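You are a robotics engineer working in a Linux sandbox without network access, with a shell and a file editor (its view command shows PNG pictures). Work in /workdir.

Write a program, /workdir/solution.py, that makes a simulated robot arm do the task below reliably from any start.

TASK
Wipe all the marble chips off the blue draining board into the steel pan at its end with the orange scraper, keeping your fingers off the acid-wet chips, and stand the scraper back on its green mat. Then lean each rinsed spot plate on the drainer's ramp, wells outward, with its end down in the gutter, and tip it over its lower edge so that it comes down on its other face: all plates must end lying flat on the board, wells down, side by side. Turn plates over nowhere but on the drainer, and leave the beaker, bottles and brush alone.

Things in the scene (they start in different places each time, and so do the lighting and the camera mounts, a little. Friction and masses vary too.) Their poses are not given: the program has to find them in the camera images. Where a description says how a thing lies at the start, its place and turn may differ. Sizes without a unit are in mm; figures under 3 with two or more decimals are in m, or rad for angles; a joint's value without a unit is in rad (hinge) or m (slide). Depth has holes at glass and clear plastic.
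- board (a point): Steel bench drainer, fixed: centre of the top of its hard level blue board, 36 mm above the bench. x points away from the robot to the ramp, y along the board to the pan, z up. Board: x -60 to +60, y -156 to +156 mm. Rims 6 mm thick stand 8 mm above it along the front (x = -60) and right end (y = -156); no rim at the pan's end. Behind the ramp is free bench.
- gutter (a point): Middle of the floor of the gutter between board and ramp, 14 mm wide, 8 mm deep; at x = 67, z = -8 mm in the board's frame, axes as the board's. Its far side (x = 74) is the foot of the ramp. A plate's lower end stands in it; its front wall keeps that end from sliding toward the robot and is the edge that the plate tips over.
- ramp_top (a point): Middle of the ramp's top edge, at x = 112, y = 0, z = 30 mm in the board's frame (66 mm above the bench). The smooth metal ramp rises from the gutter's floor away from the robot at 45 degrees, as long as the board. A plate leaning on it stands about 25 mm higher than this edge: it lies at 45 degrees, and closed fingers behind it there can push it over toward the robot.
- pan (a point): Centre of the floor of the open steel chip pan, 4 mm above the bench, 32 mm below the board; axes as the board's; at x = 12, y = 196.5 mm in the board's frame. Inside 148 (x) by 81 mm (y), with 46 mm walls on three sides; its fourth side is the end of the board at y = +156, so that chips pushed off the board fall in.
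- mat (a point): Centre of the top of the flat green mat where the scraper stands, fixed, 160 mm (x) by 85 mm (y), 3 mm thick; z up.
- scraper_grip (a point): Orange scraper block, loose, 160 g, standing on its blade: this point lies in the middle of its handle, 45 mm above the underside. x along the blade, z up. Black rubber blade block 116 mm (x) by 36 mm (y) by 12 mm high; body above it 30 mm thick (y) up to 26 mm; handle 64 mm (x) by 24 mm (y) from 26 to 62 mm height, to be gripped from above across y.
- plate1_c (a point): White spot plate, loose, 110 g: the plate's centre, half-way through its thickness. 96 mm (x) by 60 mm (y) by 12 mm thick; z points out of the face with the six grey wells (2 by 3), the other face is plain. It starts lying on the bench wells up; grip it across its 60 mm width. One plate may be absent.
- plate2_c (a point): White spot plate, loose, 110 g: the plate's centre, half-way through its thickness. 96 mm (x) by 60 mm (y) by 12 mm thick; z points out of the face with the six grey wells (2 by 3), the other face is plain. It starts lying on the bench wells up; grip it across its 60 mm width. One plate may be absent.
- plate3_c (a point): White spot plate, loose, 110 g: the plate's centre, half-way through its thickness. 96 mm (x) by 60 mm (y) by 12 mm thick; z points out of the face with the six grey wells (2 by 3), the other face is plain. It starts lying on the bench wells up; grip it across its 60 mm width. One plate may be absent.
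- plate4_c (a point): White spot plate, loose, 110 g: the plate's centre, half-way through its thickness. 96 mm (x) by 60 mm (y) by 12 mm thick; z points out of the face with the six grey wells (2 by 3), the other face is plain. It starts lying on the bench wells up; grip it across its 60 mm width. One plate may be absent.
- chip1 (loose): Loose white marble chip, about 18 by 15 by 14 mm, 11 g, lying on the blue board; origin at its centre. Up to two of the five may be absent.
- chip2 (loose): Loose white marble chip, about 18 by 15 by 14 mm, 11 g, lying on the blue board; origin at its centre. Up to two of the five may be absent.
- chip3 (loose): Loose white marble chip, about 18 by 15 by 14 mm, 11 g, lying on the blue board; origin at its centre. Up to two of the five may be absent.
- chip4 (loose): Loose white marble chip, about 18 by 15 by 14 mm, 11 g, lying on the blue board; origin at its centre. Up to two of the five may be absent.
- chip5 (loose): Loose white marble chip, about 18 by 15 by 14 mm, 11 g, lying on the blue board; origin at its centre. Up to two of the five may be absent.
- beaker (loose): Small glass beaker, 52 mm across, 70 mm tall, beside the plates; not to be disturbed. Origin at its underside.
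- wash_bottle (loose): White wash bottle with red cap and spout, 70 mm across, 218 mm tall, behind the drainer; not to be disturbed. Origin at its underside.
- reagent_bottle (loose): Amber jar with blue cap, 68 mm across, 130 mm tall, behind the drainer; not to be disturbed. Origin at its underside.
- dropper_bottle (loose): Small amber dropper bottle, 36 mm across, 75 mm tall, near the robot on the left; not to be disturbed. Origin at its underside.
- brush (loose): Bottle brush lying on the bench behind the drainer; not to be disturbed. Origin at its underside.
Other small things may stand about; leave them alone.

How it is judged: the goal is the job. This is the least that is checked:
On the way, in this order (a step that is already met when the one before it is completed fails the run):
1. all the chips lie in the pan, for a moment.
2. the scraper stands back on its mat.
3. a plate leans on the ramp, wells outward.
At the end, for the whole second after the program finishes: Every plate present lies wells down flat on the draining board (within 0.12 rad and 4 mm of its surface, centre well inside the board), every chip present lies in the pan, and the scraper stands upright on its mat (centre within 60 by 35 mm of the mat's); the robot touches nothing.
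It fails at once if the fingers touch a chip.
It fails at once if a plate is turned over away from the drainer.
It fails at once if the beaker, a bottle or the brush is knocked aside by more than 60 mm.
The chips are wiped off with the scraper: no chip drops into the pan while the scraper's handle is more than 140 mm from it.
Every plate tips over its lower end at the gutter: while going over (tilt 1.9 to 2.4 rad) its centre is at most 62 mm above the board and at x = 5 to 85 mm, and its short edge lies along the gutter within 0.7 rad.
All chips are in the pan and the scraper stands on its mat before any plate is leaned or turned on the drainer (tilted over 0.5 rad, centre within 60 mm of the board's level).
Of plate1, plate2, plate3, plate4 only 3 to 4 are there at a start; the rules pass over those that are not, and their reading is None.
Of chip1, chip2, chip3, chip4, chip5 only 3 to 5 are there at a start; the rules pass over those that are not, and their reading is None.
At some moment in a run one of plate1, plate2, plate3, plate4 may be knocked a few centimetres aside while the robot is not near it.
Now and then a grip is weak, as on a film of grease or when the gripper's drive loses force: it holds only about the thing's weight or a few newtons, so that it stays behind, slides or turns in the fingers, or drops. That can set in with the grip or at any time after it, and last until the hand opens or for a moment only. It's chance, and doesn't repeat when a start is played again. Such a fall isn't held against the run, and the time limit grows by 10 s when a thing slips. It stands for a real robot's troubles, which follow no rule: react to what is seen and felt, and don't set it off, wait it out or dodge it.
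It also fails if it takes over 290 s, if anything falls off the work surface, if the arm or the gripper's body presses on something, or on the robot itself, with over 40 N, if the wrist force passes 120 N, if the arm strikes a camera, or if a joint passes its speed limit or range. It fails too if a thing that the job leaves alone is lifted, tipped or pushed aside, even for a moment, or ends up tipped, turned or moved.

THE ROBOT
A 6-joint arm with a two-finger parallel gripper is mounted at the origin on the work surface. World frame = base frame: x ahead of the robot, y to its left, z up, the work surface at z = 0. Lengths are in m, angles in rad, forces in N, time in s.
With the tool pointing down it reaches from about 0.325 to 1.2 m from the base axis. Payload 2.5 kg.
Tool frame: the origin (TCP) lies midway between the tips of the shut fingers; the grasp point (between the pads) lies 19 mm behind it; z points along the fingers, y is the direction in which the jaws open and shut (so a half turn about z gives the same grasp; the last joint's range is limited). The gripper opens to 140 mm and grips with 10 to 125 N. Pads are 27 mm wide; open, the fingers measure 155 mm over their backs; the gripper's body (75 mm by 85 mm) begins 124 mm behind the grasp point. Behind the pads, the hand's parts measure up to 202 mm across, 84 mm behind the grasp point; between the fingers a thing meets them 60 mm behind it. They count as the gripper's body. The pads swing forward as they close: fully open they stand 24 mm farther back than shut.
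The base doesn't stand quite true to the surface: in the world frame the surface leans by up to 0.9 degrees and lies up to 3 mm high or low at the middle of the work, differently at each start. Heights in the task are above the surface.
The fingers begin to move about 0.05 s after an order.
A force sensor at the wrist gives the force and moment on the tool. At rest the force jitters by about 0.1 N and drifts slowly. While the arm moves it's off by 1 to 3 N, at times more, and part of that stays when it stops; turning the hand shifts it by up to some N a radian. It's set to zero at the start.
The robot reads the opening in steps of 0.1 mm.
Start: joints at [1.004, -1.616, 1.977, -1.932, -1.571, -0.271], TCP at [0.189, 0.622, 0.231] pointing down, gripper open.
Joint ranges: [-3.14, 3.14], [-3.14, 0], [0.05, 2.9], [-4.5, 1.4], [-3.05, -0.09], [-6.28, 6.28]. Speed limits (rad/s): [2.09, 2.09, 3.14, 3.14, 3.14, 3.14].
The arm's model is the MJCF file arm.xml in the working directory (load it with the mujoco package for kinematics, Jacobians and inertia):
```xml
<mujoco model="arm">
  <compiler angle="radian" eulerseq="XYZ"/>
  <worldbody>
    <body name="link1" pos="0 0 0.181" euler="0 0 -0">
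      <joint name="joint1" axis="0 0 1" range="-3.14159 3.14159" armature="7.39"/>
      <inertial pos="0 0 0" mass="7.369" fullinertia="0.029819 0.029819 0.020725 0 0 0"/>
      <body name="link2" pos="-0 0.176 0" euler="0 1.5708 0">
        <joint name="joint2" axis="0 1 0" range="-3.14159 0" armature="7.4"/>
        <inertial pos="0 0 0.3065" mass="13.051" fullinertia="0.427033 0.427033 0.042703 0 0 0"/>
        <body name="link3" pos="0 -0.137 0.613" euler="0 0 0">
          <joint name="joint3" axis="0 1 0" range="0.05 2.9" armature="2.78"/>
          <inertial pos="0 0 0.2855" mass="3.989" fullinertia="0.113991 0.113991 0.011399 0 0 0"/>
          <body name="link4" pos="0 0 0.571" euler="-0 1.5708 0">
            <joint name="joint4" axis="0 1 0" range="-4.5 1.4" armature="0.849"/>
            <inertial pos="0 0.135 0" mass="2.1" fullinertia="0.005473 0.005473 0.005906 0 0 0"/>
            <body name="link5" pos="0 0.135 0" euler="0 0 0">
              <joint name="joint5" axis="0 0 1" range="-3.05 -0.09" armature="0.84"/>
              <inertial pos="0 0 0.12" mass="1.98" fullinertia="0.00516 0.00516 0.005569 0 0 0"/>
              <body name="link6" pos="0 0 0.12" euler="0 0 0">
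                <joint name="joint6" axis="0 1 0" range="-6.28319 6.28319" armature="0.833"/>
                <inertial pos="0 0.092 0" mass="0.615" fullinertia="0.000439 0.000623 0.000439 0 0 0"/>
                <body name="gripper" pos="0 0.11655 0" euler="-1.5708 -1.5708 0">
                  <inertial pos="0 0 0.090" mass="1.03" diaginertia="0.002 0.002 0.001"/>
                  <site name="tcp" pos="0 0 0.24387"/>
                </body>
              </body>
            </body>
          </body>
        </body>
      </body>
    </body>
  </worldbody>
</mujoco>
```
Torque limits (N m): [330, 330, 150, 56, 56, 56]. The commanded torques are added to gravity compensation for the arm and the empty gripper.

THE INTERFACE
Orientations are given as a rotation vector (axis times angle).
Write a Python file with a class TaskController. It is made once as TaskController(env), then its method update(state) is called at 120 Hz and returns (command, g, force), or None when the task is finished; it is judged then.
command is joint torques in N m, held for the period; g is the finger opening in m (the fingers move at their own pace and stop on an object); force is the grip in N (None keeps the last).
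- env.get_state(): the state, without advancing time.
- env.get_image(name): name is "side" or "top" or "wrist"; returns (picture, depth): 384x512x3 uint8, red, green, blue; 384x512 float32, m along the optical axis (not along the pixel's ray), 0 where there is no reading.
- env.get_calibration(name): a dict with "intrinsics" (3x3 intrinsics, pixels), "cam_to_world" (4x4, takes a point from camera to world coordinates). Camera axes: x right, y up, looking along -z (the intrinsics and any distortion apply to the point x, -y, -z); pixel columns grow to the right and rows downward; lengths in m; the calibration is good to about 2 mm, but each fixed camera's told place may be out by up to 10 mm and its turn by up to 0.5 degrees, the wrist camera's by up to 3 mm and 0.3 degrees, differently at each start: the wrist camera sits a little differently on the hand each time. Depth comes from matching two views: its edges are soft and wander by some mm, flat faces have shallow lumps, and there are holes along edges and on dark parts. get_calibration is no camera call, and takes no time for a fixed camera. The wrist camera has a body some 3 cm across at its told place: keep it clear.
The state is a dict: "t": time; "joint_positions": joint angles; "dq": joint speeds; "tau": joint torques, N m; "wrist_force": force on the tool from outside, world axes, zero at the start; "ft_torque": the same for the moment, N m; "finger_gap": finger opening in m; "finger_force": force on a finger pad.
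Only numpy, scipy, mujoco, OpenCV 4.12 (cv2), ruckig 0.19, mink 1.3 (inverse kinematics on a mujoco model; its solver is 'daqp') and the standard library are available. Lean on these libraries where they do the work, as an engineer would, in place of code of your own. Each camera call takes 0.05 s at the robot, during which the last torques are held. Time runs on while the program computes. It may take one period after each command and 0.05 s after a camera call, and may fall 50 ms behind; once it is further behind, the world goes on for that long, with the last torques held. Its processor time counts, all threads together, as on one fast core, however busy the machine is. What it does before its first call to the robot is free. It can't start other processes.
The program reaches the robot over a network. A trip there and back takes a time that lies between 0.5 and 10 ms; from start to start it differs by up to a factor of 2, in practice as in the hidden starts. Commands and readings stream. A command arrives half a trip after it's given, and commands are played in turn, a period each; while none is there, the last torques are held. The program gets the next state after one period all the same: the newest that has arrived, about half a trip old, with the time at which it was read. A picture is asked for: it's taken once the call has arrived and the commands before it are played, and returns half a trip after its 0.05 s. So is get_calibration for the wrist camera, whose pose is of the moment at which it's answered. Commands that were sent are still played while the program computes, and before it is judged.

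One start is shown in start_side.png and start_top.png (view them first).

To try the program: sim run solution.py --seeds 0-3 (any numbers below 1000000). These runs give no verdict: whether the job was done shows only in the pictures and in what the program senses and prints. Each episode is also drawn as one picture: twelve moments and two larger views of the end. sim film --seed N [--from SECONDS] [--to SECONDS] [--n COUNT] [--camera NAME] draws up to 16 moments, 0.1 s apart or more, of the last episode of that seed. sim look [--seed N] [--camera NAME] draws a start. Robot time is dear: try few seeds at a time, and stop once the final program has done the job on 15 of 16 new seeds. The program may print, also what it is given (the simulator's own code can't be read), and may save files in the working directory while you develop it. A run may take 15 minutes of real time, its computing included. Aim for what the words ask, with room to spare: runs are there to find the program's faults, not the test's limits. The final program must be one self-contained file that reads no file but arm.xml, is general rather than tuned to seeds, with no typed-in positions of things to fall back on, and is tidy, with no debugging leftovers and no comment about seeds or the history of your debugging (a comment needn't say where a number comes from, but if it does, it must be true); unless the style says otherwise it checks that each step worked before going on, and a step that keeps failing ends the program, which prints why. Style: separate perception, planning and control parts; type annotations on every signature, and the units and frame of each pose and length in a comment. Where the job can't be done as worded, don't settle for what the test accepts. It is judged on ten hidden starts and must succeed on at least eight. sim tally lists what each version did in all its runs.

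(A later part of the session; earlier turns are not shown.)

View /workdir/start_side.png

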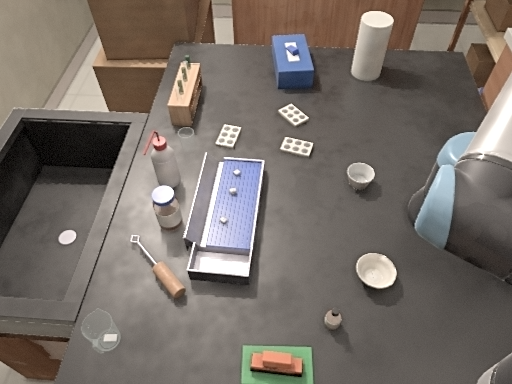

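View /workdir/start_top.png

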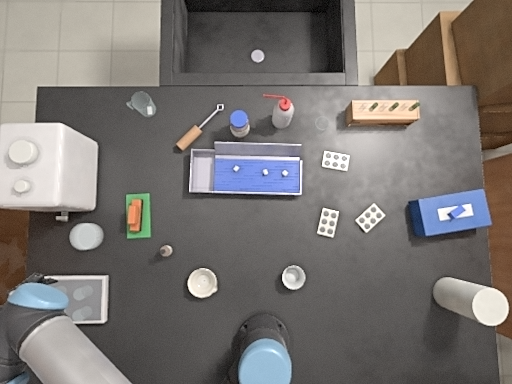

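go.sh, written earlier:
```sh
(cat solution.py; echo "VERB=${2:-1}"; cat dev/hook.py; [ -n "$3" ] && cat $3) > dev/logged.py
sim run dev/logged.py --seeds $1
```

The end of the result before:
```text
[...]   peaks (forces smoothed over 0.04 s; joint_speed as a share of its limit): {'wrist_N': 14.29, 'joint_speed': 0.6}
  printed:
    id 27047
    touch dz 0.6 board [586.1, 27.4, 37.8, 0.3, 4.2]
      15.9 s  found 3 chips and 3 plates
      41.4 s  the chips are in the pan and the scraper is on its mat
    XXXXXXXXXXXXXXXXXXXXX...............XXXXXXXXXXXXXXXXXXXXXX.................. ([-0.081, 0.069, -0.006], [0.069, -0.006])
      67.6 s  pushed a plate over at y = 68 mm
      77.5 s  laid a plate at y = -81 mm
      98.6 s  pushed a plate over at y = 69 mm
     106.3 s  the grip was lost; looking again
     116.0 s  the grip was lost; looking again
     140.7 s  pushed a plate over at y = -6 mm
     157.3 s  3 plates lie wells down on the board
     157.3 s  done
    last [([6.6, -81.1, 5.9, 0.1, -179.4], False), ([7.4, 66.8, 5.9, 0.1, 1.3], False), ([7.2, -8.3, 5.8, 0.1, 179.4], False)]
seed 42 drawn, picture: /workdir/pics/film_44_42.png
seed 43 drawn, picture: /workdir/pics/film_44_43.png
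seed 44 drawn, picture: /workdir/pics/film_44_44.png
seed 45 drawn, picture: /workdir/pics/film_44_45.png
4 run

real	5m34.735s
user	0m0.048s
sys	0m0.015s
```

```bash
cd /workdir; python - <<'E'
import ast,re
src=open('solution.py').read();t=ast.parse(src)
for n in ast.walk(t):
    if isinstance(n,ast.FunctionDef):
        if n.returns is None or any(a.annotation is None and a.arg!='self' for a in n.args.args): print('unannotated',n.name)
        if len(re.findall(r'\b'+n.name+r'\b',src))<2: print('unused',n.name)
for w in set(re.findall(r'\b[A-Z][A-Z_]{2,}\b',src)):
    if len(re.findall(r'\b'+w+r'\b',src))<2: print('once',w)
print(re.findall(r'(?i).*(?:seed|debug).*',src))
E
md5sum solution.py; time sim run solution.py --seeds 1000-1007
```

```text
once RETR_EXTERNAL
once PID
once FILLED
once CC_STAT_AREA
once MORPH_OPEN
once INTER_LINEAR
once BOARD
once BORDER_REPLICATE
once CHAIN_APPROX_SIMPLE
once MORPH_ELLIPSE
[]
97844a6d43c561473ef714b701572ea9  solution.py
seed 1000: ran (152.34 s, 1.19 s of it while the program computed)
  peaks (forces smoothed over 0.04 s; joint_speed as a share of its limit): {'wrist_N': 17.55, 'joint_speed': 0.6}
  printed:
      16.0 s  found 5 chips and 3 plates
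      45.5 s  the chips are in the pan and the scraper is on its mat
      64.6 s  pushed a plate over at y = 75 mm
      87.8 s  pushed a plate over at y = -1 mm
      92.2 s  a plate is hemmed in; moving it to the board for a better grip
     102.9 s  laid a plate at y = -75 mm
     119.8 s  pushed a plate over at y = -77 mm
     151.0 s  3 plates lie wells down on the board
     151.0 s  done
seed 1001: ran (164.46 s, 0.92 s of it while the program computed)
  peaks (forces smoothed over 0.04 s; joint_speed as a share of its limit): {'wrist_N': 15.8, 'joint_speed': 0.6}
  printed:
      15.7 s  found 3 chips and 4 plates
      39.9 s  the chips are in the pan and the scraper is on its mat
      59.6 s  pushed a plate over at y = 113 mm
      69.3 s  laid a plate at y = 114 mm
      89.4 s  pushed a plate over at y = 38 mm
      99.5 s  the grip was lost; looking again
     121.9 s  pushed a plate over at y = -37 mm
     141.5 s  pushed a plate over at y = -112 mm
     163.2 s  4 plates lie wells down on the board
     163.2 s  done
seed 1002: ran (130.11 s, 1.16 s of it while the program computed)
  peaks (forces smoothed over 0.04 s; joint_speed as a share of its limit): {'wrist_N': 16.82, 'joint_speed': 0.6}
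  printed:
      16.1 s  found 5 chips and 3 plates
      40.4 s  the chips are in the pan and the scraper is on its mat
      60.0 s  pushed a plate over at y = 74 mm
      69.6 s  laid a plate at y = 75 mm
      90.3 s  pushed a plate over at y = -1 mm
     112.6 s  pushed a plate over at y = -75 mm
     128.8 s  3 plates lie wells down on the board
     128.8 s  done
seed 1003: ran (123.14 s, 0.95 s of it while the program computed)
  peaks (forces smoothed over 0.04 s; joint_speed as a share of its limit): {'wrist_N': 15.51, 'joint_speed': 0.59}
  printed:
      15.6 s  found 4 chips and 3 plates
      40.3 s  the chips are in the pan and the scraper is on its mat
      59.4 s  pushed a plate over at y = 74 mm
      79.3 s  pushed a plate over at y = 1 mm
      99.5 s  pushed a plate over at y = -75 mm
     121.8 s  3 plates lie wells down on the board
     121.8 s  done
seed 1004: ran (142.27 s, 0.57 s of it while the program computed)
  peaks (forces smoothed over 0.04 s; joint_speed as a share of its limit): {'wrist_N': 14.32, 'joint_speed': 0.59}
  printed:
      15.4 s  found 3 chips and 3 plates
      39.4 s  the chips are in the pan and the scraper is on its mat
      64.9 s  pushed a plate over at y = 93 mm
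      74.5 s  laid a plate at y = 18 mm
      95.7 s  pushed a plate over at y = 91 mm
     115.9 s  pushed a plate over at y = -58 mm
     141.0 s  3 plates lie wells down on the board
     141.0 s  done
seed 1005: ran (123.56 s, 0.47 s of it while the program computed)
  peaks (forces smoothed over 0.04 s; joint_speed as a share of its limit): {'wrist_N': 16.36, 'joint_speed': 0.6}
  printed:
      15.6 s  found 3 chips and 3 plates
      39.6 s  the chips are in the pan and the scraper is on its mat
      58.8 s  pushed a plate over at y = 75 mm
      78.1 s  pushed a plate over at y = 0 mm
      99.8 s  pushed a plate over at y = -75 mm
     122.3 s  3 plates lie wells down on the board
     122.3 s  done
seed 1006: ran (150.02 s, 0.55 s of it while the program computed)
  peaks (forces smoothed over 0.04 s; joint_speed as a share of its limit): {'wrist_N': 13.2, 'joint_speed': 0.59}
  printed:
      14.9 s  found 3 chips and 4 plates
      41.1 s  the chips are in the pan and the scraper is on its mat
      60.8 s  pushed a plate over at y = 113 mm
      81.5 s  pushed a plate over at y = 37 mm
     100.7 s  pushed a plate over at y = -37 mm
     121.2 s  pushed a plate over at y = -112 mm
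     148.7 s  4 plates lie wells down on the board
     148.7 s  done
seed 1007: ran (130.66 s, 0.78 s of it while the program computed)
  peaks (forces smoothed over 0.04 s; joint_speed as a share of its limit): {'wrist_N': 15.4, 'joint_speed': 0.6}
  printed:
      15.4 s  found 4 chips and 3 plates
      40.8 s  the chips are in the pan and the scraper is on its mat
      64.0 s  pushed a plate over at y = 110 mm
      86.9 s  pushed a plate over at y = 36 mm
     107.4 s  pushed a plate over at y = -40 mm
     129.3 s  3 plates lie wells down on the board
     129.3 s  done
seed 1000 drawn, picture: /workdir/pics/film_52_1000.png
seed 1001 drawn, picture: /workdir/pics/film_52_1001.png
seed 1002 drawn, picture: /workdir/pics/film_52_1002.png
seed 1003 drawn, picture: /workdir/pics/film_52_1003.png
seed 1004 drawn, picture: /workdir/pics/film_52_1004.png
seed 1005 drawn, picture: /workdir/pics/film_52_1005.png
seed 1006 drawn, picture: /workdir/pics/film_52_1006.png
seed 1007 drawn, picture: /workdir/pics/film_52_1007.png
8 run

real	8m50.559s
user	0m0.064s
sys	0m0.013s
```

```bash
cd /workdir; cat > dev/ends.py <<'E'
import sys,cv2,numpy as np
out=[]
for f in sys.argv[1:]:
    I=cv2.imread(f);a,b=(cv2.cvtColor(x,cv2.COLOR_BGR2GRAY) for x in(I[0:225,0:300],I[450:675,900:1200]))
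    d=cv2.resize(np.dstack([a,a,b]),(533,400),interpolation=cv2.INTER_CUBIC)
    out.append(np.hstack([cv2.putText(I[675:1075,80:547].copy(),f[-8:-4],(5,390),0,1,(0,255,255),2),d]))
cv2.imwrite('m.png',np.vstack([np.hstack(out[k:k+2]) for k in range(0,len(out),2)]))
E
python dev/ends.py pics/film_52_100*.png
```

View /workdir/m.png

View /workdir/pics/film_52_1000.png

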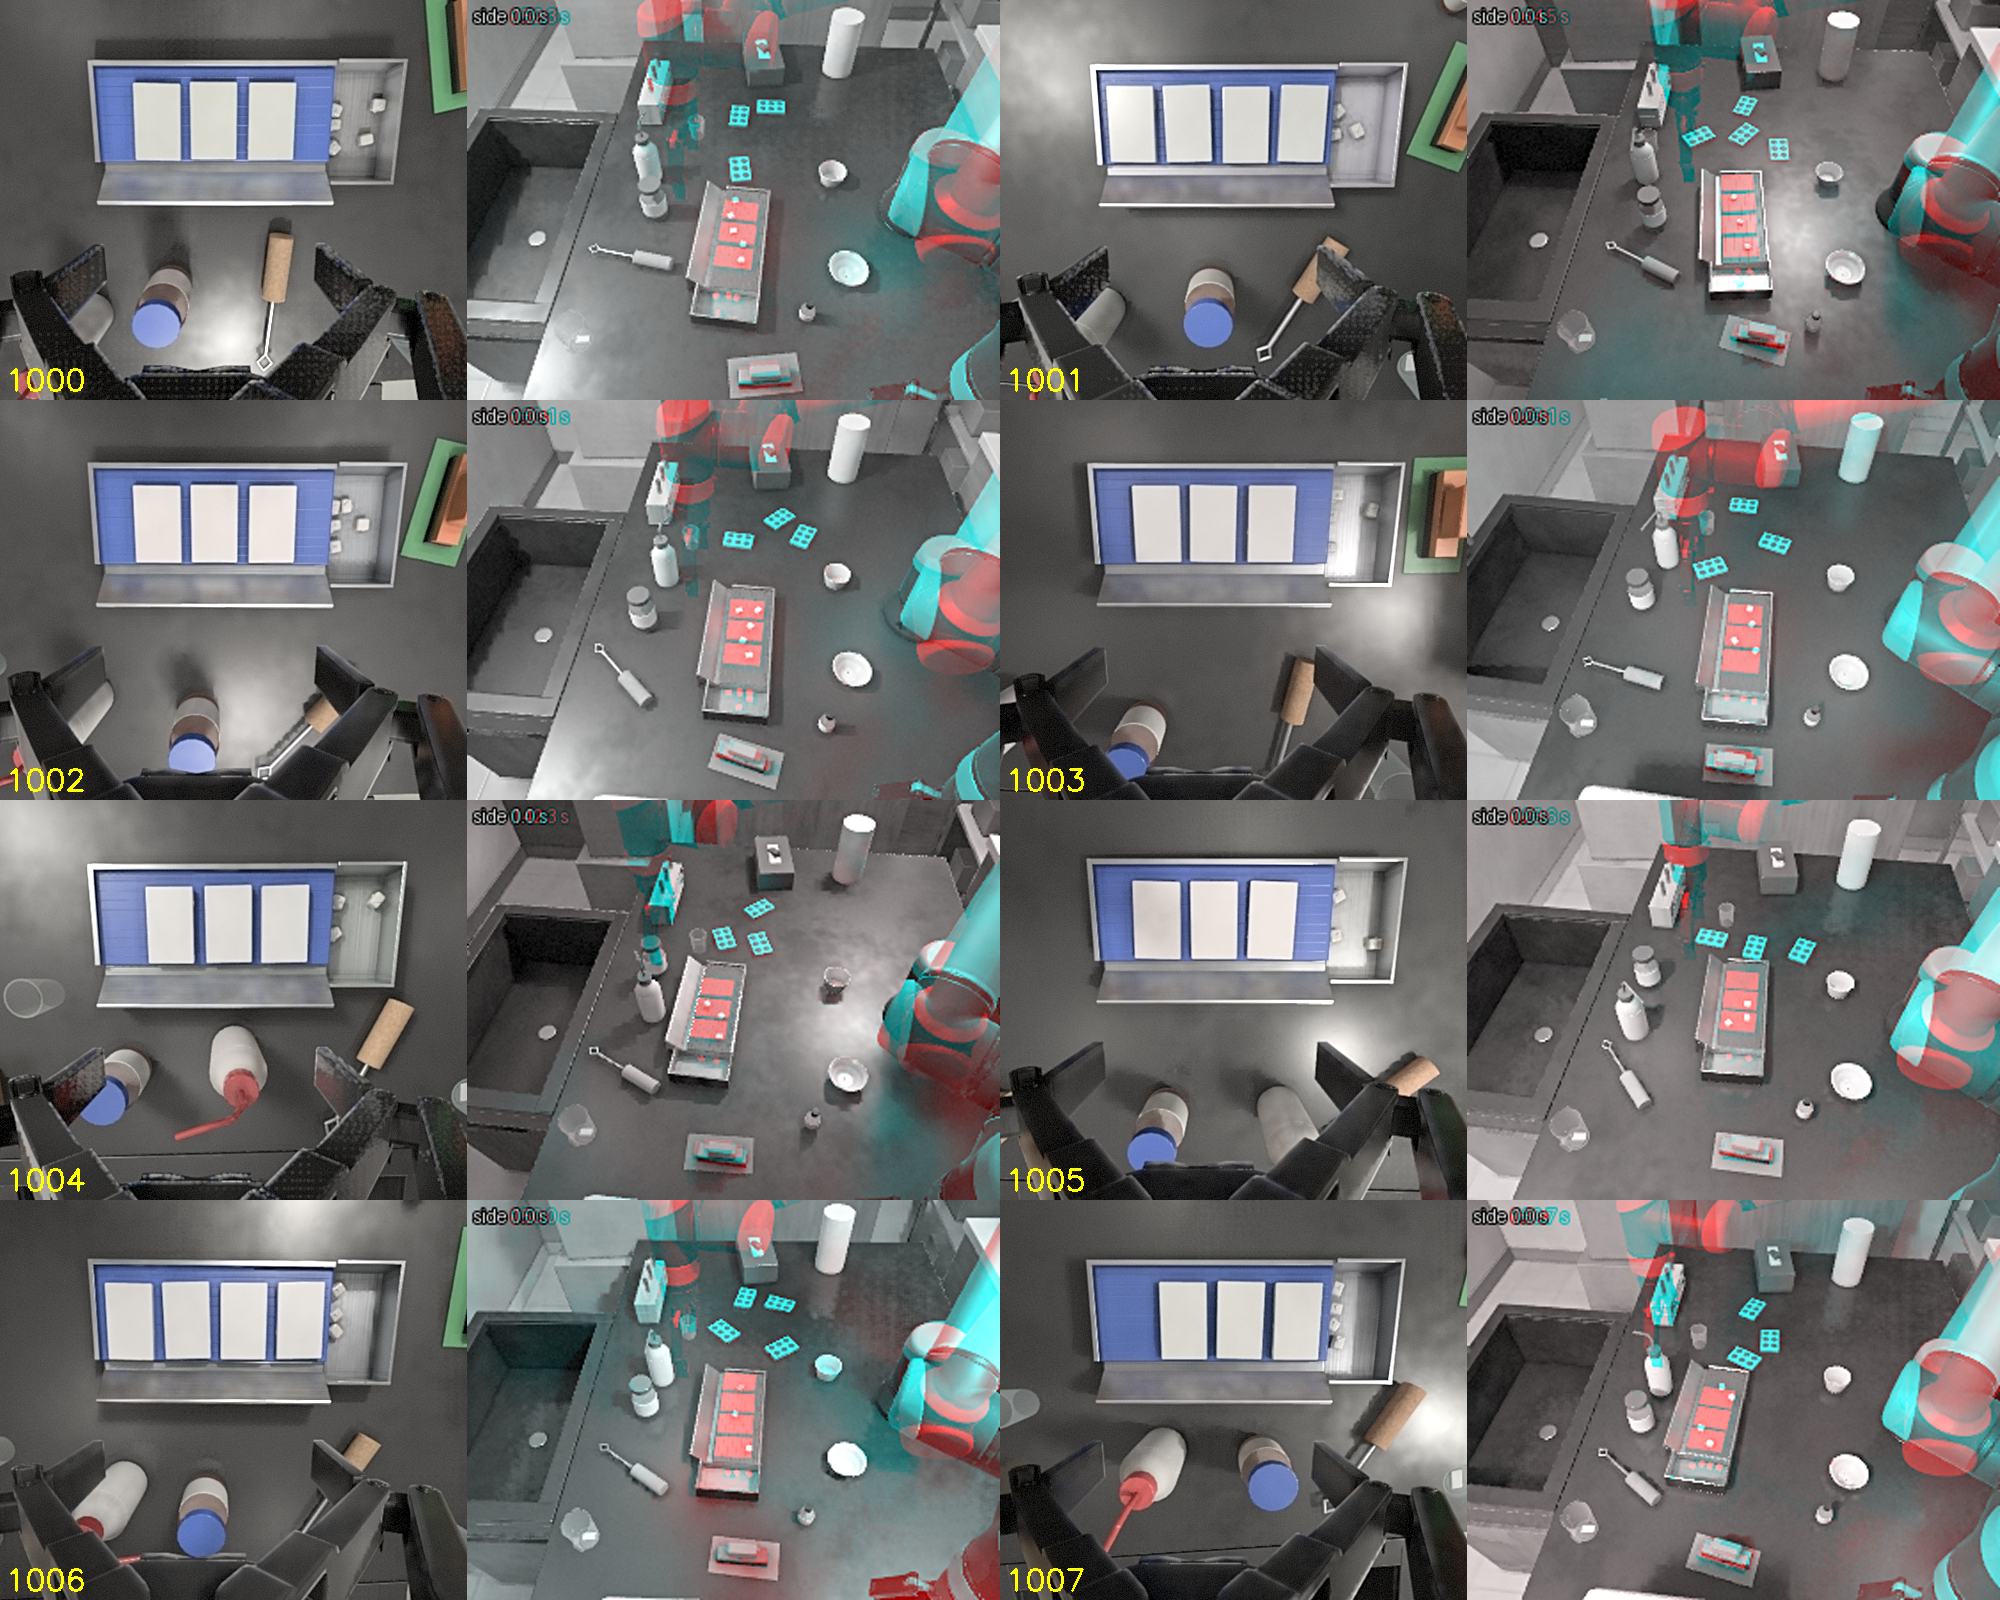

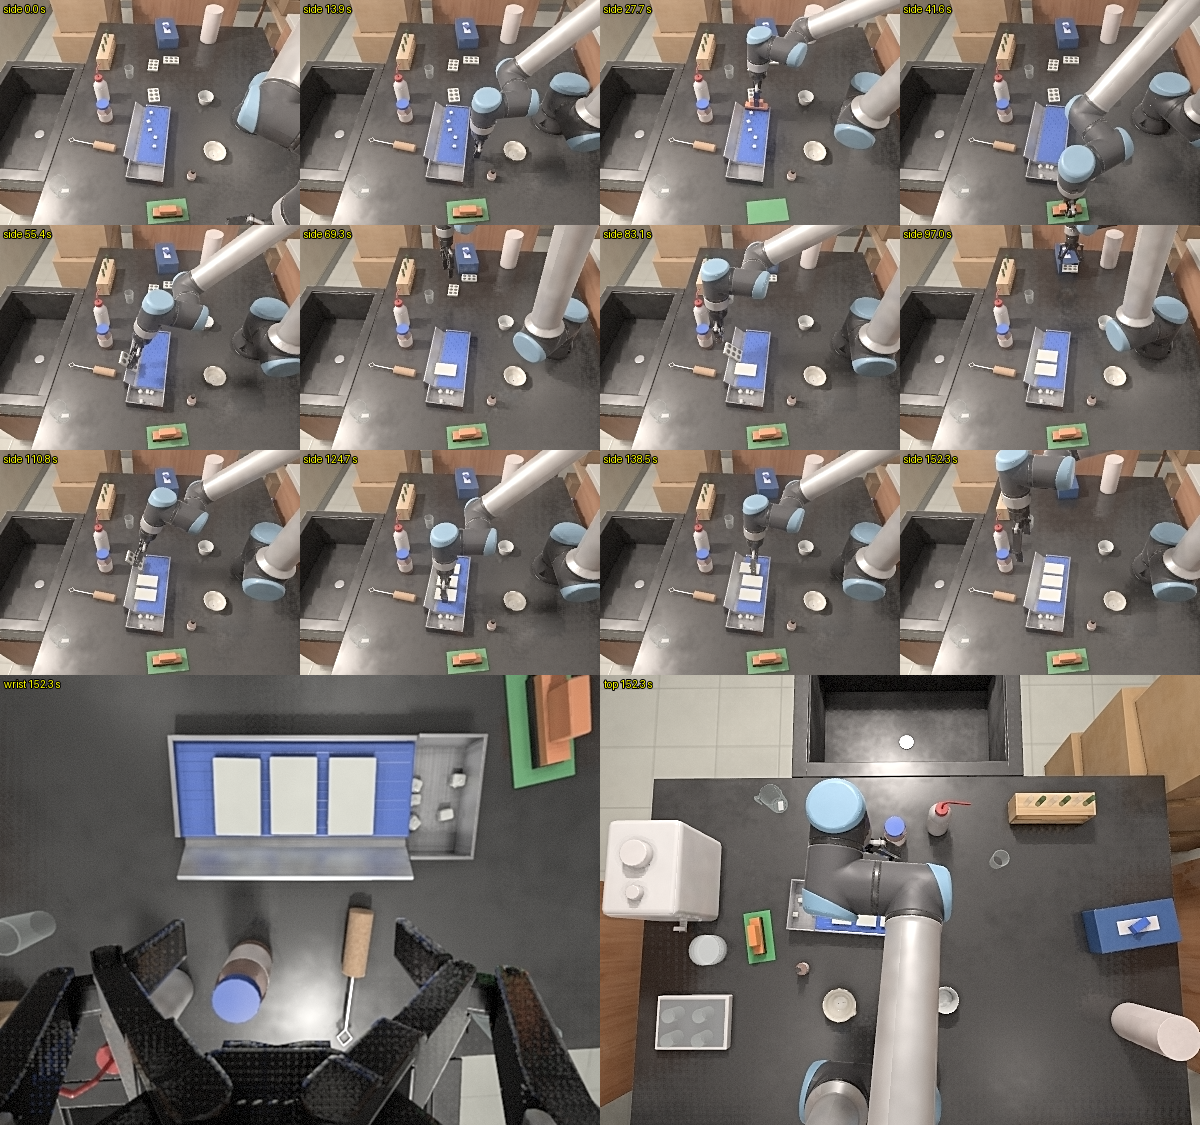

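```bash
cd /workdir; cat > dev/why.py <<'E'

_H=TaskController
class TaskController(_H):
    def take_plate(s,plates,grasps):
        for p in plates[:1]:
            by=apply(inverse(p.pose),s.bystanders);near=by[np.linalg.norm(by[:,:2],axis=1)<.08]
            print('take',_S(p.pose),'by near',len(near),np.round(near[:12]*1e3).tolist(),'records',[_S(q.pose) for q in s.bench_plates])
        return (yield from super().take_plate(plates,grasps))
    def turn(s,*a):
        s.k=getattr(s,'k',0)+1
        if s.k==3:
            r=yield from s.choose_grasp(a[0][0].pose,leaning_grasps(),s.obstacles(but=a[0][0]));print('choice',r and r[0])
            p=a[0][0];by=apply(inverse(p.pose),s.bystanders);near=by[np.linalg.norm(by[:,:2],axis=1)<.1]
            print(_S(p.pose),len(near),np.round(near[:30]*1e3).tolist(),[_S(q.pose) for q in s.bench_plates]);raise Failure('stop')
        yield from super().turn(*a)
E
bash dev/go.sh 1000 1 dev/why.py | cut -c1-700
```

```text
seed 1000: ran (94.01 s, 0.4 s of it while the program computed)
  peaks (forces smoothed over 0.04 s; joint_speed as a share of its limit): {'wrist_N': 15.19, 'joint_speed': 0.6}
  printed:
    id 80210
    touch dz -2.4 board [491.4, 128.4, 32.1, 0.9, -3.9]
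      15.6 s  found 5 chips and 3 plates
      17.4 s     pick [-96.2, 348.0, -2.6, 179.8, -172.6] open 0.046 cost 0.0000
      27.8 s     skim [2.0, -144.0, 8.7, 0.0, 0.0]
      31.1 s     skim [2.0, -134.0, 0.7, 0.0, -0.0]
      38.5 s     hold shift [0.0, 0.0, 0.0, 0.0, 0.0]
      41.1 s     release off target [-0.0, -0.0, -0.3, 0.0, 0.0]
      45.3 s  the chips are in the pan and the scraper is on its mat
    ............................................................................ ([0.075, 0.0, -0.075], [0.075, 0.0, -0.075])
      46.4 s     seen [([32.7, -261.9, -30.0, 0.3, 102.5], True)]
      48.2 s     seen [([32.2, -262.7, -30.4, 0.1, 103.0], True), ([64.6, -507.2, -30.4, 0.0, -87.5], True)]
    take [32.2, -262.7, -30.4, 0.1, 103.0] by near 0 [] records [[32.2, -262.7, -30.4, 0.1, 103.0], [64.6, -507.2, -30.4, 0.0, -87.5], [-41.3, -568.8, -30.7, 1.1, -176.1]]
      48.4 s     pick [30.6, -255.6, -31.3, 154.8, 103.0] open 0.076 cost 0.0000
      55.2 s     hold shift [-2.1, 0.0, -0.3, 0.0, 0.0]
      57.2 s     release off target [-0.3, 0.0, -0.6, 0.0, 0.0]
      59.2 s     seen [([98.8, 73.8, 27.3, 40.3, 0.6], True)]
      64.9 s  pushed a plate over at y = 74 mm
      66.2 s     seen [([28.8, 74.3, 5.6, 0.2, 0.7], False)]
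      68.7 s     seen [([-22.3, -638.7, -30.4, 0.1, -175.9], True), ([65.1, -508.9, -30.3, 0.0, -88.2], True)]
    take [65.1, -508.9, -30.3, 0.0, -88.2] by near 0 [] records [[-22.3, -638.7, -30.4, 0.1, -175.9], [65.1, -508.9, -30.3, 0.0, -88.2]]
      68.8 s     pick [64.9, -501.5, -31.3, 154.8, 91.8] open 0.076 cost 0.0000
      78.5 s     hold shift [0.0, 0.0, 0.0, 0.0, -0.0]
      80.4 s     release off target [0.6, 0.0, 0.6, 0.0, 0.0]
      82.4 s     seen [([29.3, 74.8, 5.2, 0.0, 0.5], False), ([98.8, -1.1, 27.5, 40.3, 179.9], True)]
      88.0 s  pushed a plate over at y = -1 mm
      89.4 s     seen [([29.6, -0.0, 5.7, 0.1, -179.8], False), ([28.3, 73.8, 5.6, 0.2, 179.4], False)]
      92.1 s     seen [([-22.4, -639.0, -30.4, 0.1, 2.5], True)]
    choice None
    [-22.4, -639.0, -30.4, 0.1, 2.5] 847 [[-47.0, -61.0, 15.0], [-44.0, -62.0, 15.0], [-42.0, -62.0, 16.0], [-36.0, -62.0, 14.0], [-45.0, -61.0, 15.0], [-41.0, -60.0, 15.0], [-34.0, -61.0, 16.0], [-27.0, -58.0, 15.0], [-25.0, -58.0, 15.0], [-23.0, -56.0, 15.0], [-19.0, -55.0, 16.0], [-13.0, -56.0, 16.0], [79.0, -61.0, 15.0], [-11.0, -54.0, 15.0], [-9.0, -54.0, 15.0], [-3.0, -54.0, 15.0], [2.0, -53.0, 15.0], [4.0, -53.0, 15.0], [10.0, -53.0, 15.0], [5.0, -50.0, 16.0], [12.0, -50.0, 14.0], [18.0, -50.0, 15.0], [23.0, -49.0, 16.0], [77.0, -52.0, 15.0], [26.0, -48.0, 15.0], [27.0, -48.0, 15.0], [38.0, -46.0, 15.0], [41.0, -48.0, 16.0], [44.0, -46.0, 15.0], [43.0, -44.0, 15.0]] [[-22.4, -639.0, -
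      92.7 s  giving up: stop
seed 1000 drawn, picture: /workdir/pics/film_53_1000.png
1 run
```

```bash
cd /workdir; md5sum solution.py; sim run solution.py --seeds 1008-1015 | tee last.txt | grep -v "pushed a plate\|drawn"; python dev/ends.py $(grep drawn last.txt | awk '{print $NF}')
```

View /workdir/m.png

```text
97844a6d43c561473ef714b701572ea9  solution.py
seed 1008: ran (125.37 s, 0.81 s of it while the program computed)
  peaks (forces smoothed over 0.04 s; joint_speed as a share of its limit): {'wrist_N': 16.45, 'joint_speed': 0.6}
  printed:
      16.1 s  found 5 chips and 3 plates
      41.1 s  the chips are in the pan and the scraper is on its mat
     124.1 s  3 plates lie wells down on the board
     124.1 s  done
seed 1009: ran (169.87 s, 0.8 s of it while the program computed)
  peaks (forces smoothed over 0.04 s; joint_speed as a share of its limit): {'wrist_N': 14.41, 'joint_speed': 0.6}
  printed:
      15.4 s  found 5 chips and 4 plates
      43.1 s  the chips are in the pan and the scraper is on its mat
      76.6 s  laid a plate at y = -111 mm
     168.6 s  4 plates lie wells down on the board
     168.6 s  done
seed 1010: ran (133.08 s, 0.87 s of it while the program computed)
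  peaks (forces smoothed over 0.04 s; joint_speed as a share of its limit): {'wrist_N': 13.45, 'joint_speed': 0.6}
  printed:
      15.2 s  found 5 chips and 3 plates
      40.7 s  the chips are in the pan and the scraper is on its mat
      86.0 s  there is no clear way to the next pose; looking again
      91.6 s  there is no clear way to the next pose; looking again
      97.1 s  there is no clear way to the next pose; looking again
     102.8 s  there is no clear way to the next pose; looking again
     108.5 s  there is no clear way to the next pose; looking again
     114.0 s  there is no clear way to the next pose; looking again
     119.6 s  there is no clear way to the next pose; looking again
     125.2 s  there is no clear way to the next pose; looking again
     130.7 s  there is no clear way to the next pose; looking again
     131.8 s  giving up: the next plate could not be brought into place
seed 1011: ran (122.97 s, 0.67 s of it while the program computed)
  peaks (forces smoothed over 0.04 s; joint_speed as a share of its limit): {'wrist_N': 15.69, 'joint_speed': 0.59}
  printed:
      15.2 s  found 4 chips and 3 plates
      40.6 s  the chips are in the pan and the scraper is on its mat
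     121.7 s  3 plates lie wells down on the board
     121.7 s  done
seed 1012: ran (187.88 s, 0.58 s of it while the program computed)
  peaks (forces smoothed over 0.04 s; joint_speed as a share of its limit): {'wrist_N': 15.54, 'joint_speed': 0.59}
  printed:
      15.5 s  found 5 chips and 4 plates
      43.4 s  the chips are in the pan and the scraper is on its mat
      76.7 s  the grip was lost; looking again
      87.5 s  laid a plate at y = 39 mm
     121.1 s  laid a plate at y = -36 mm
     154.6 s  laid a plate at y = -111 mm
     186.6 s  4 plates lie wells down on the board
     186.6 s  done
seed 1013: ran (167.67 s, 0.7 s of it while the program computed)
  peaks (forces smoothed over 0.04 s; joint_speed as a share of its limit): {'wrist_N': 13.79, 'joint_speed': 0.6}
  printed:
      15.5 s  found 3 chips and 4 plates
      21.6 s  the grip was lost; looking again
      54.4 s  the chips are in the pan and the scraper is on its mat
     166.4 s  4 plates lie wells down on the board
     166.4 s  done
seed 1014: ran (161.79 s, 0.64 s of it while the program computed)
  peaks (forces smoothed over 0.04 s; joint_speed as a share of its limit): {'wrist_N': 14.12, 'joint_speed': 0.59}
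  printed:
      15.6 s  found 5 chips and 4 plates
      42.4 s  the chips are in the pan and the scraper is on its mat
     160.5 s  4 plates lie wells down on the board
     160.5 s  done
seed 1015: ran (128.71 s, 0.49 s of it while the program computed)
  peaks (forces smoothed over 0.04 s; joint_speed as a share of its limit): {'wrist_N': 15.06, 'joint_speed': 0.6}
  printed:
      14.9 s  found 4 chips and 3 plates
      43.8 s  the chips are in the pan and the scraper is on its mat
     127.4 s  3 plates lie wells down on the board
     127.4 s  done
8 run
```

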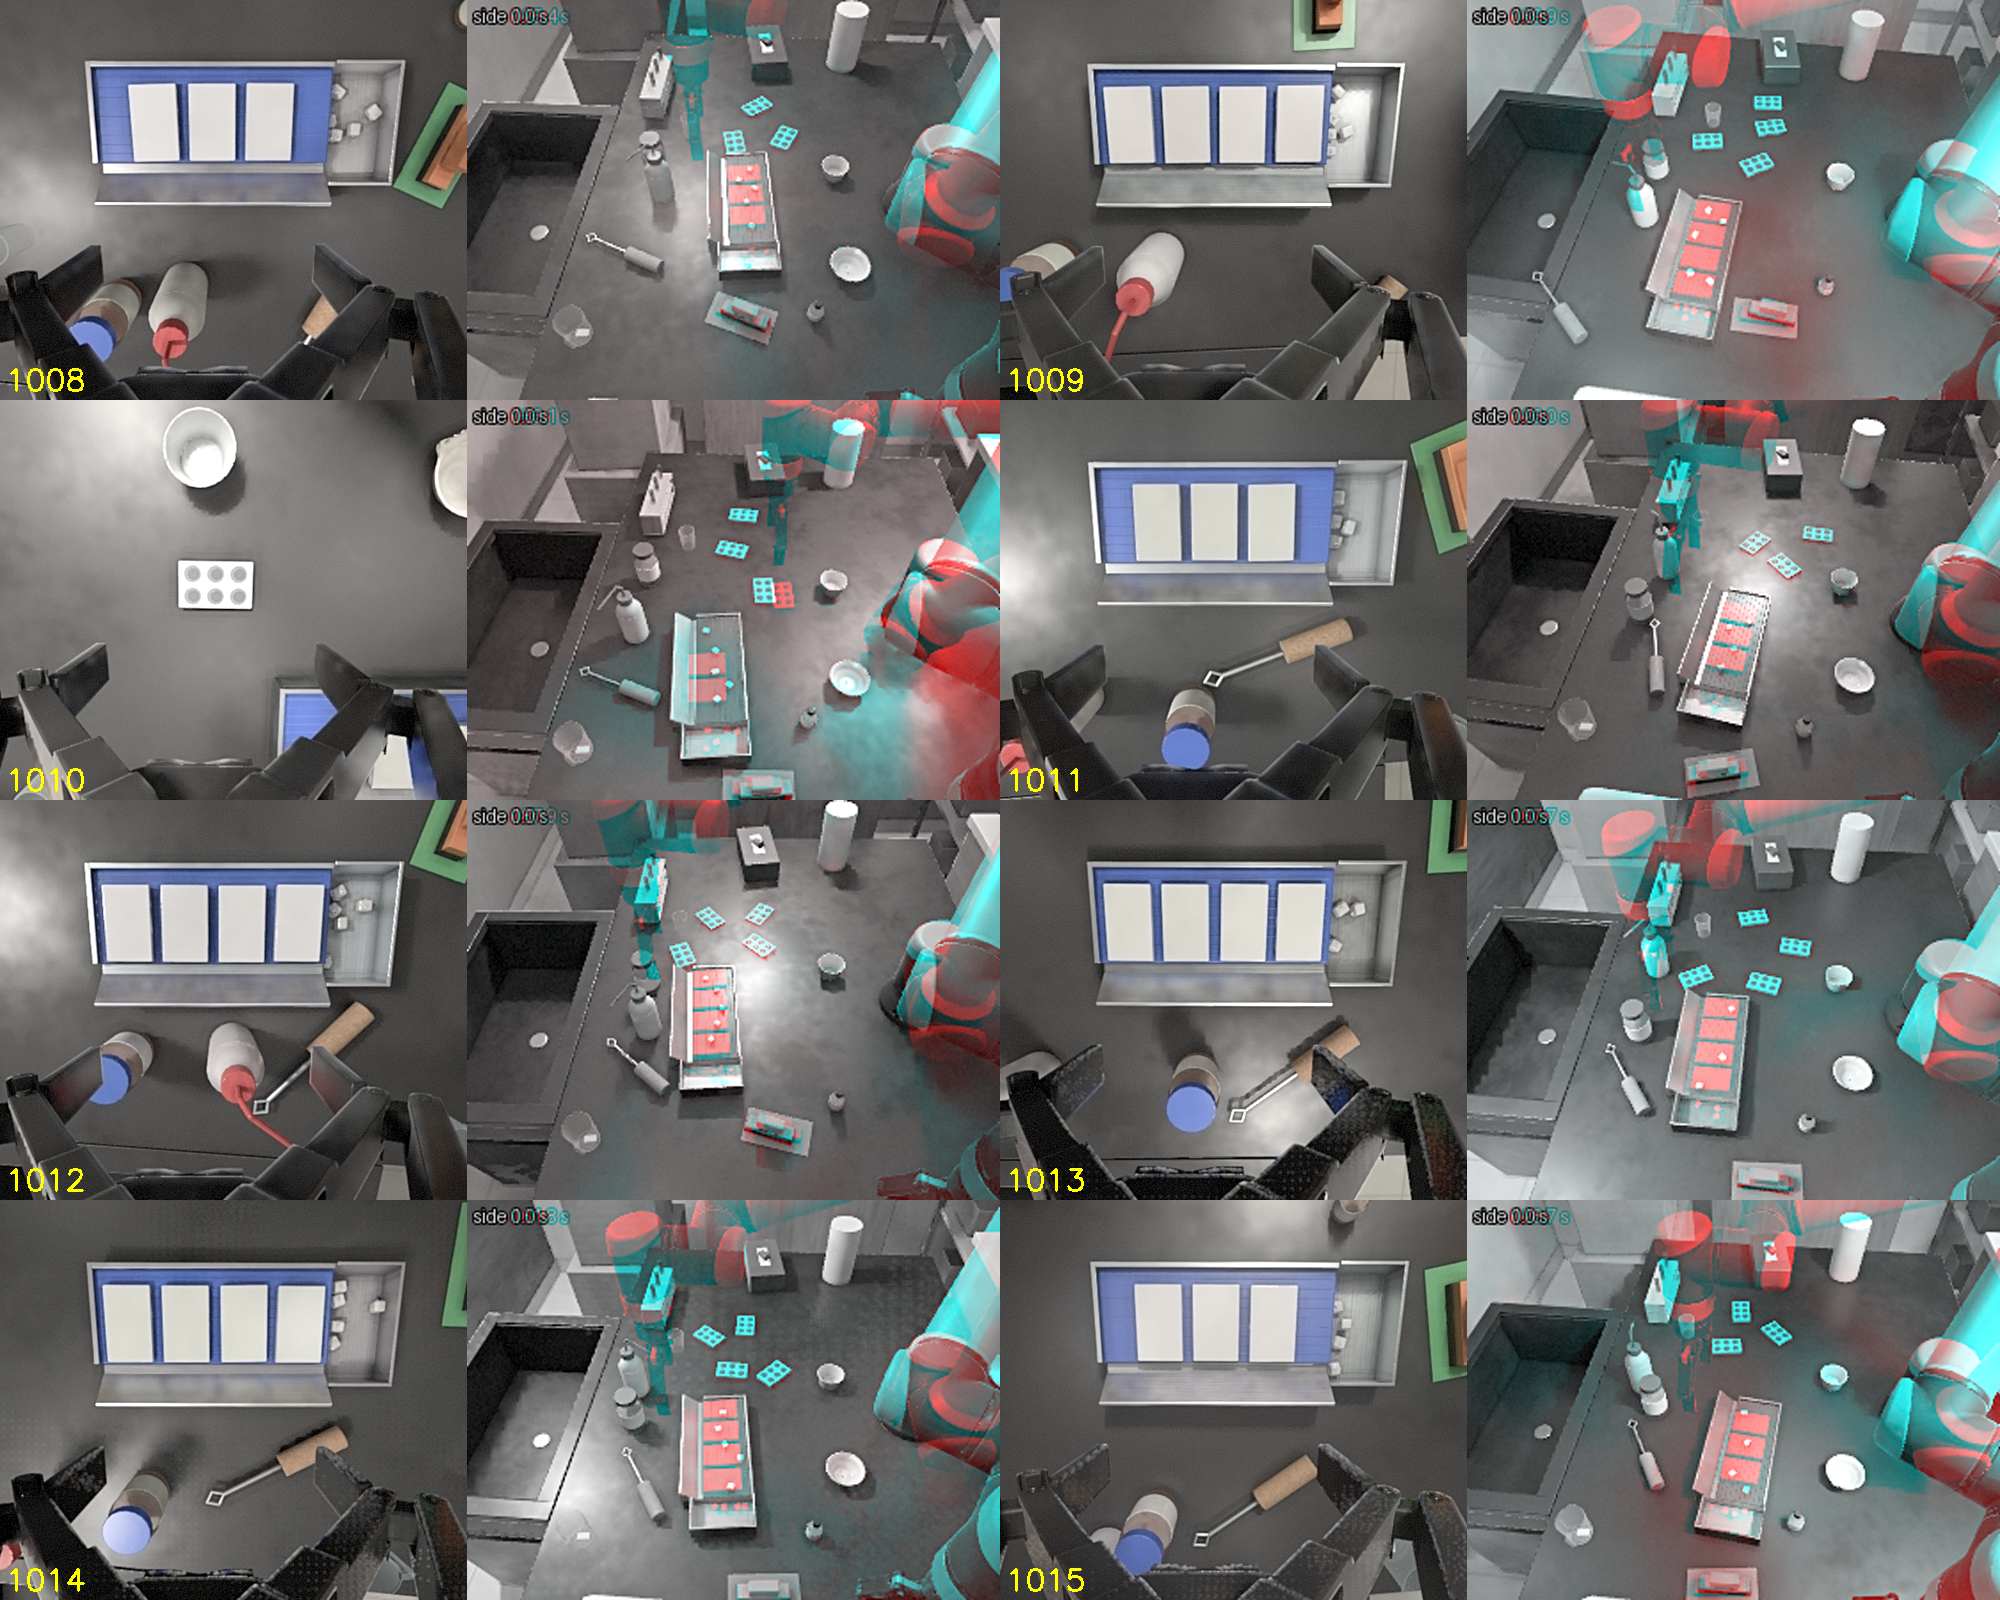

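```bash
cd /workdir && md5sum solution.py && wc -l solution.py && python -m py_compile solution.py && grep -nE "^(import|from) |open\(|np\.(load|save)|imwrite|seed|arm\.xml" solution.py; sim tally
```

```text
97844a6d43c561473ef714b701572ea9  solution.py
1632 solution.py
10:from __future__ import annotations
12:import itertools
13:import time
14:from collections import deque
15:from dataclasses import dataclass
16:from typing import Any, Generator, Iterator, Sequence, TypeVar
18:import cv2
19:import mink
20:import mujoco
21:import numpy as np
22:import ruckig
23:from scipy.interpolate import CubicSpline
24:from scipy.ndimage import gaussian_filter1d
25:from scipy.optimize import least_squares, linear_sum_assignment
26:from scipy.spatial import cKDTree
27:from scipy.spatial.transform import Rotation
865:        self.model = mujoco.MjModel.from_xml_path("arm.xml")
versions 1-2: 7 runs
version 3, dev/logged.py: 1 runs, on seeds 0; peak wrist force 18 N, highest fall 18 mm, largest shift of a thing to be left alone 0 mm
version 4, dev/logged.py: 4 runs, on seeds 0,13,35-36; peak wrist force 18 N, highest fall 19 mm, largest shift of a thing to be left alone 0 mm
version 5, dev/logged.py: 4 runs, on seeds 0,13,35-36; peak wrist force 15 N, highest fall 19 mm, largest shift of a thing to be left alone 0 mm
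version 6, dev/logged.py: 4 runs, on seeds 13,21,31-32; peak wrist force 14 N, highest fall 63 mm, largest shift of a thing to be left alone 0 mm
version 7, dev/logged.py: 4 runs, on seeds 13,21,31-32; peak wrist force 25 N, highest fall 75 mm, largest shift of a thing to be left alone 0 mm
version 8, dev/logged.py: 4 runs, on seeds 13,17,31,33; peak wrist force 22 N, highest fall 19 mm, largest shift of a thing to be left alone 0 mm
version 9, dev/logged.py: 4 runs, on seeds 13,31,40-41; peak wrist force 17 N, highest fall 108 mm, largest shift of a thing to be left alone 0 mm
version 10, dev/logged.py: 4 runs, on seeds 23,30,35,37; peak wrist force 71 N, highest fall 20 mm, largest shift of a thing to be left alone 0 mm
version 11, dev/logged.py: 4 runs, on seeds 30,35,42-43; peak wrist force 19 N, highest fall 18 mm, largest shift of a thing to be left alone 0 mm
version 12, dev/logged.py: 4 runs, on seeds 42-45; peak wrist force 17 N, highest fall 20 mm, largest shift of a thing to be left alone 0 mm
version 13, solution.py as it stands: 16 runs, on seeds 1000-1015; peak wrist force 18 N, highest fall 20 mm, largest shift of a thing to be left alone 0 mm
version 14, dev/logged.py: 1 runs, on seeds 1000; peak wrist force 15 N, highest fall 17 mm, largest shift of a thing to be left alone 0 mm
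```

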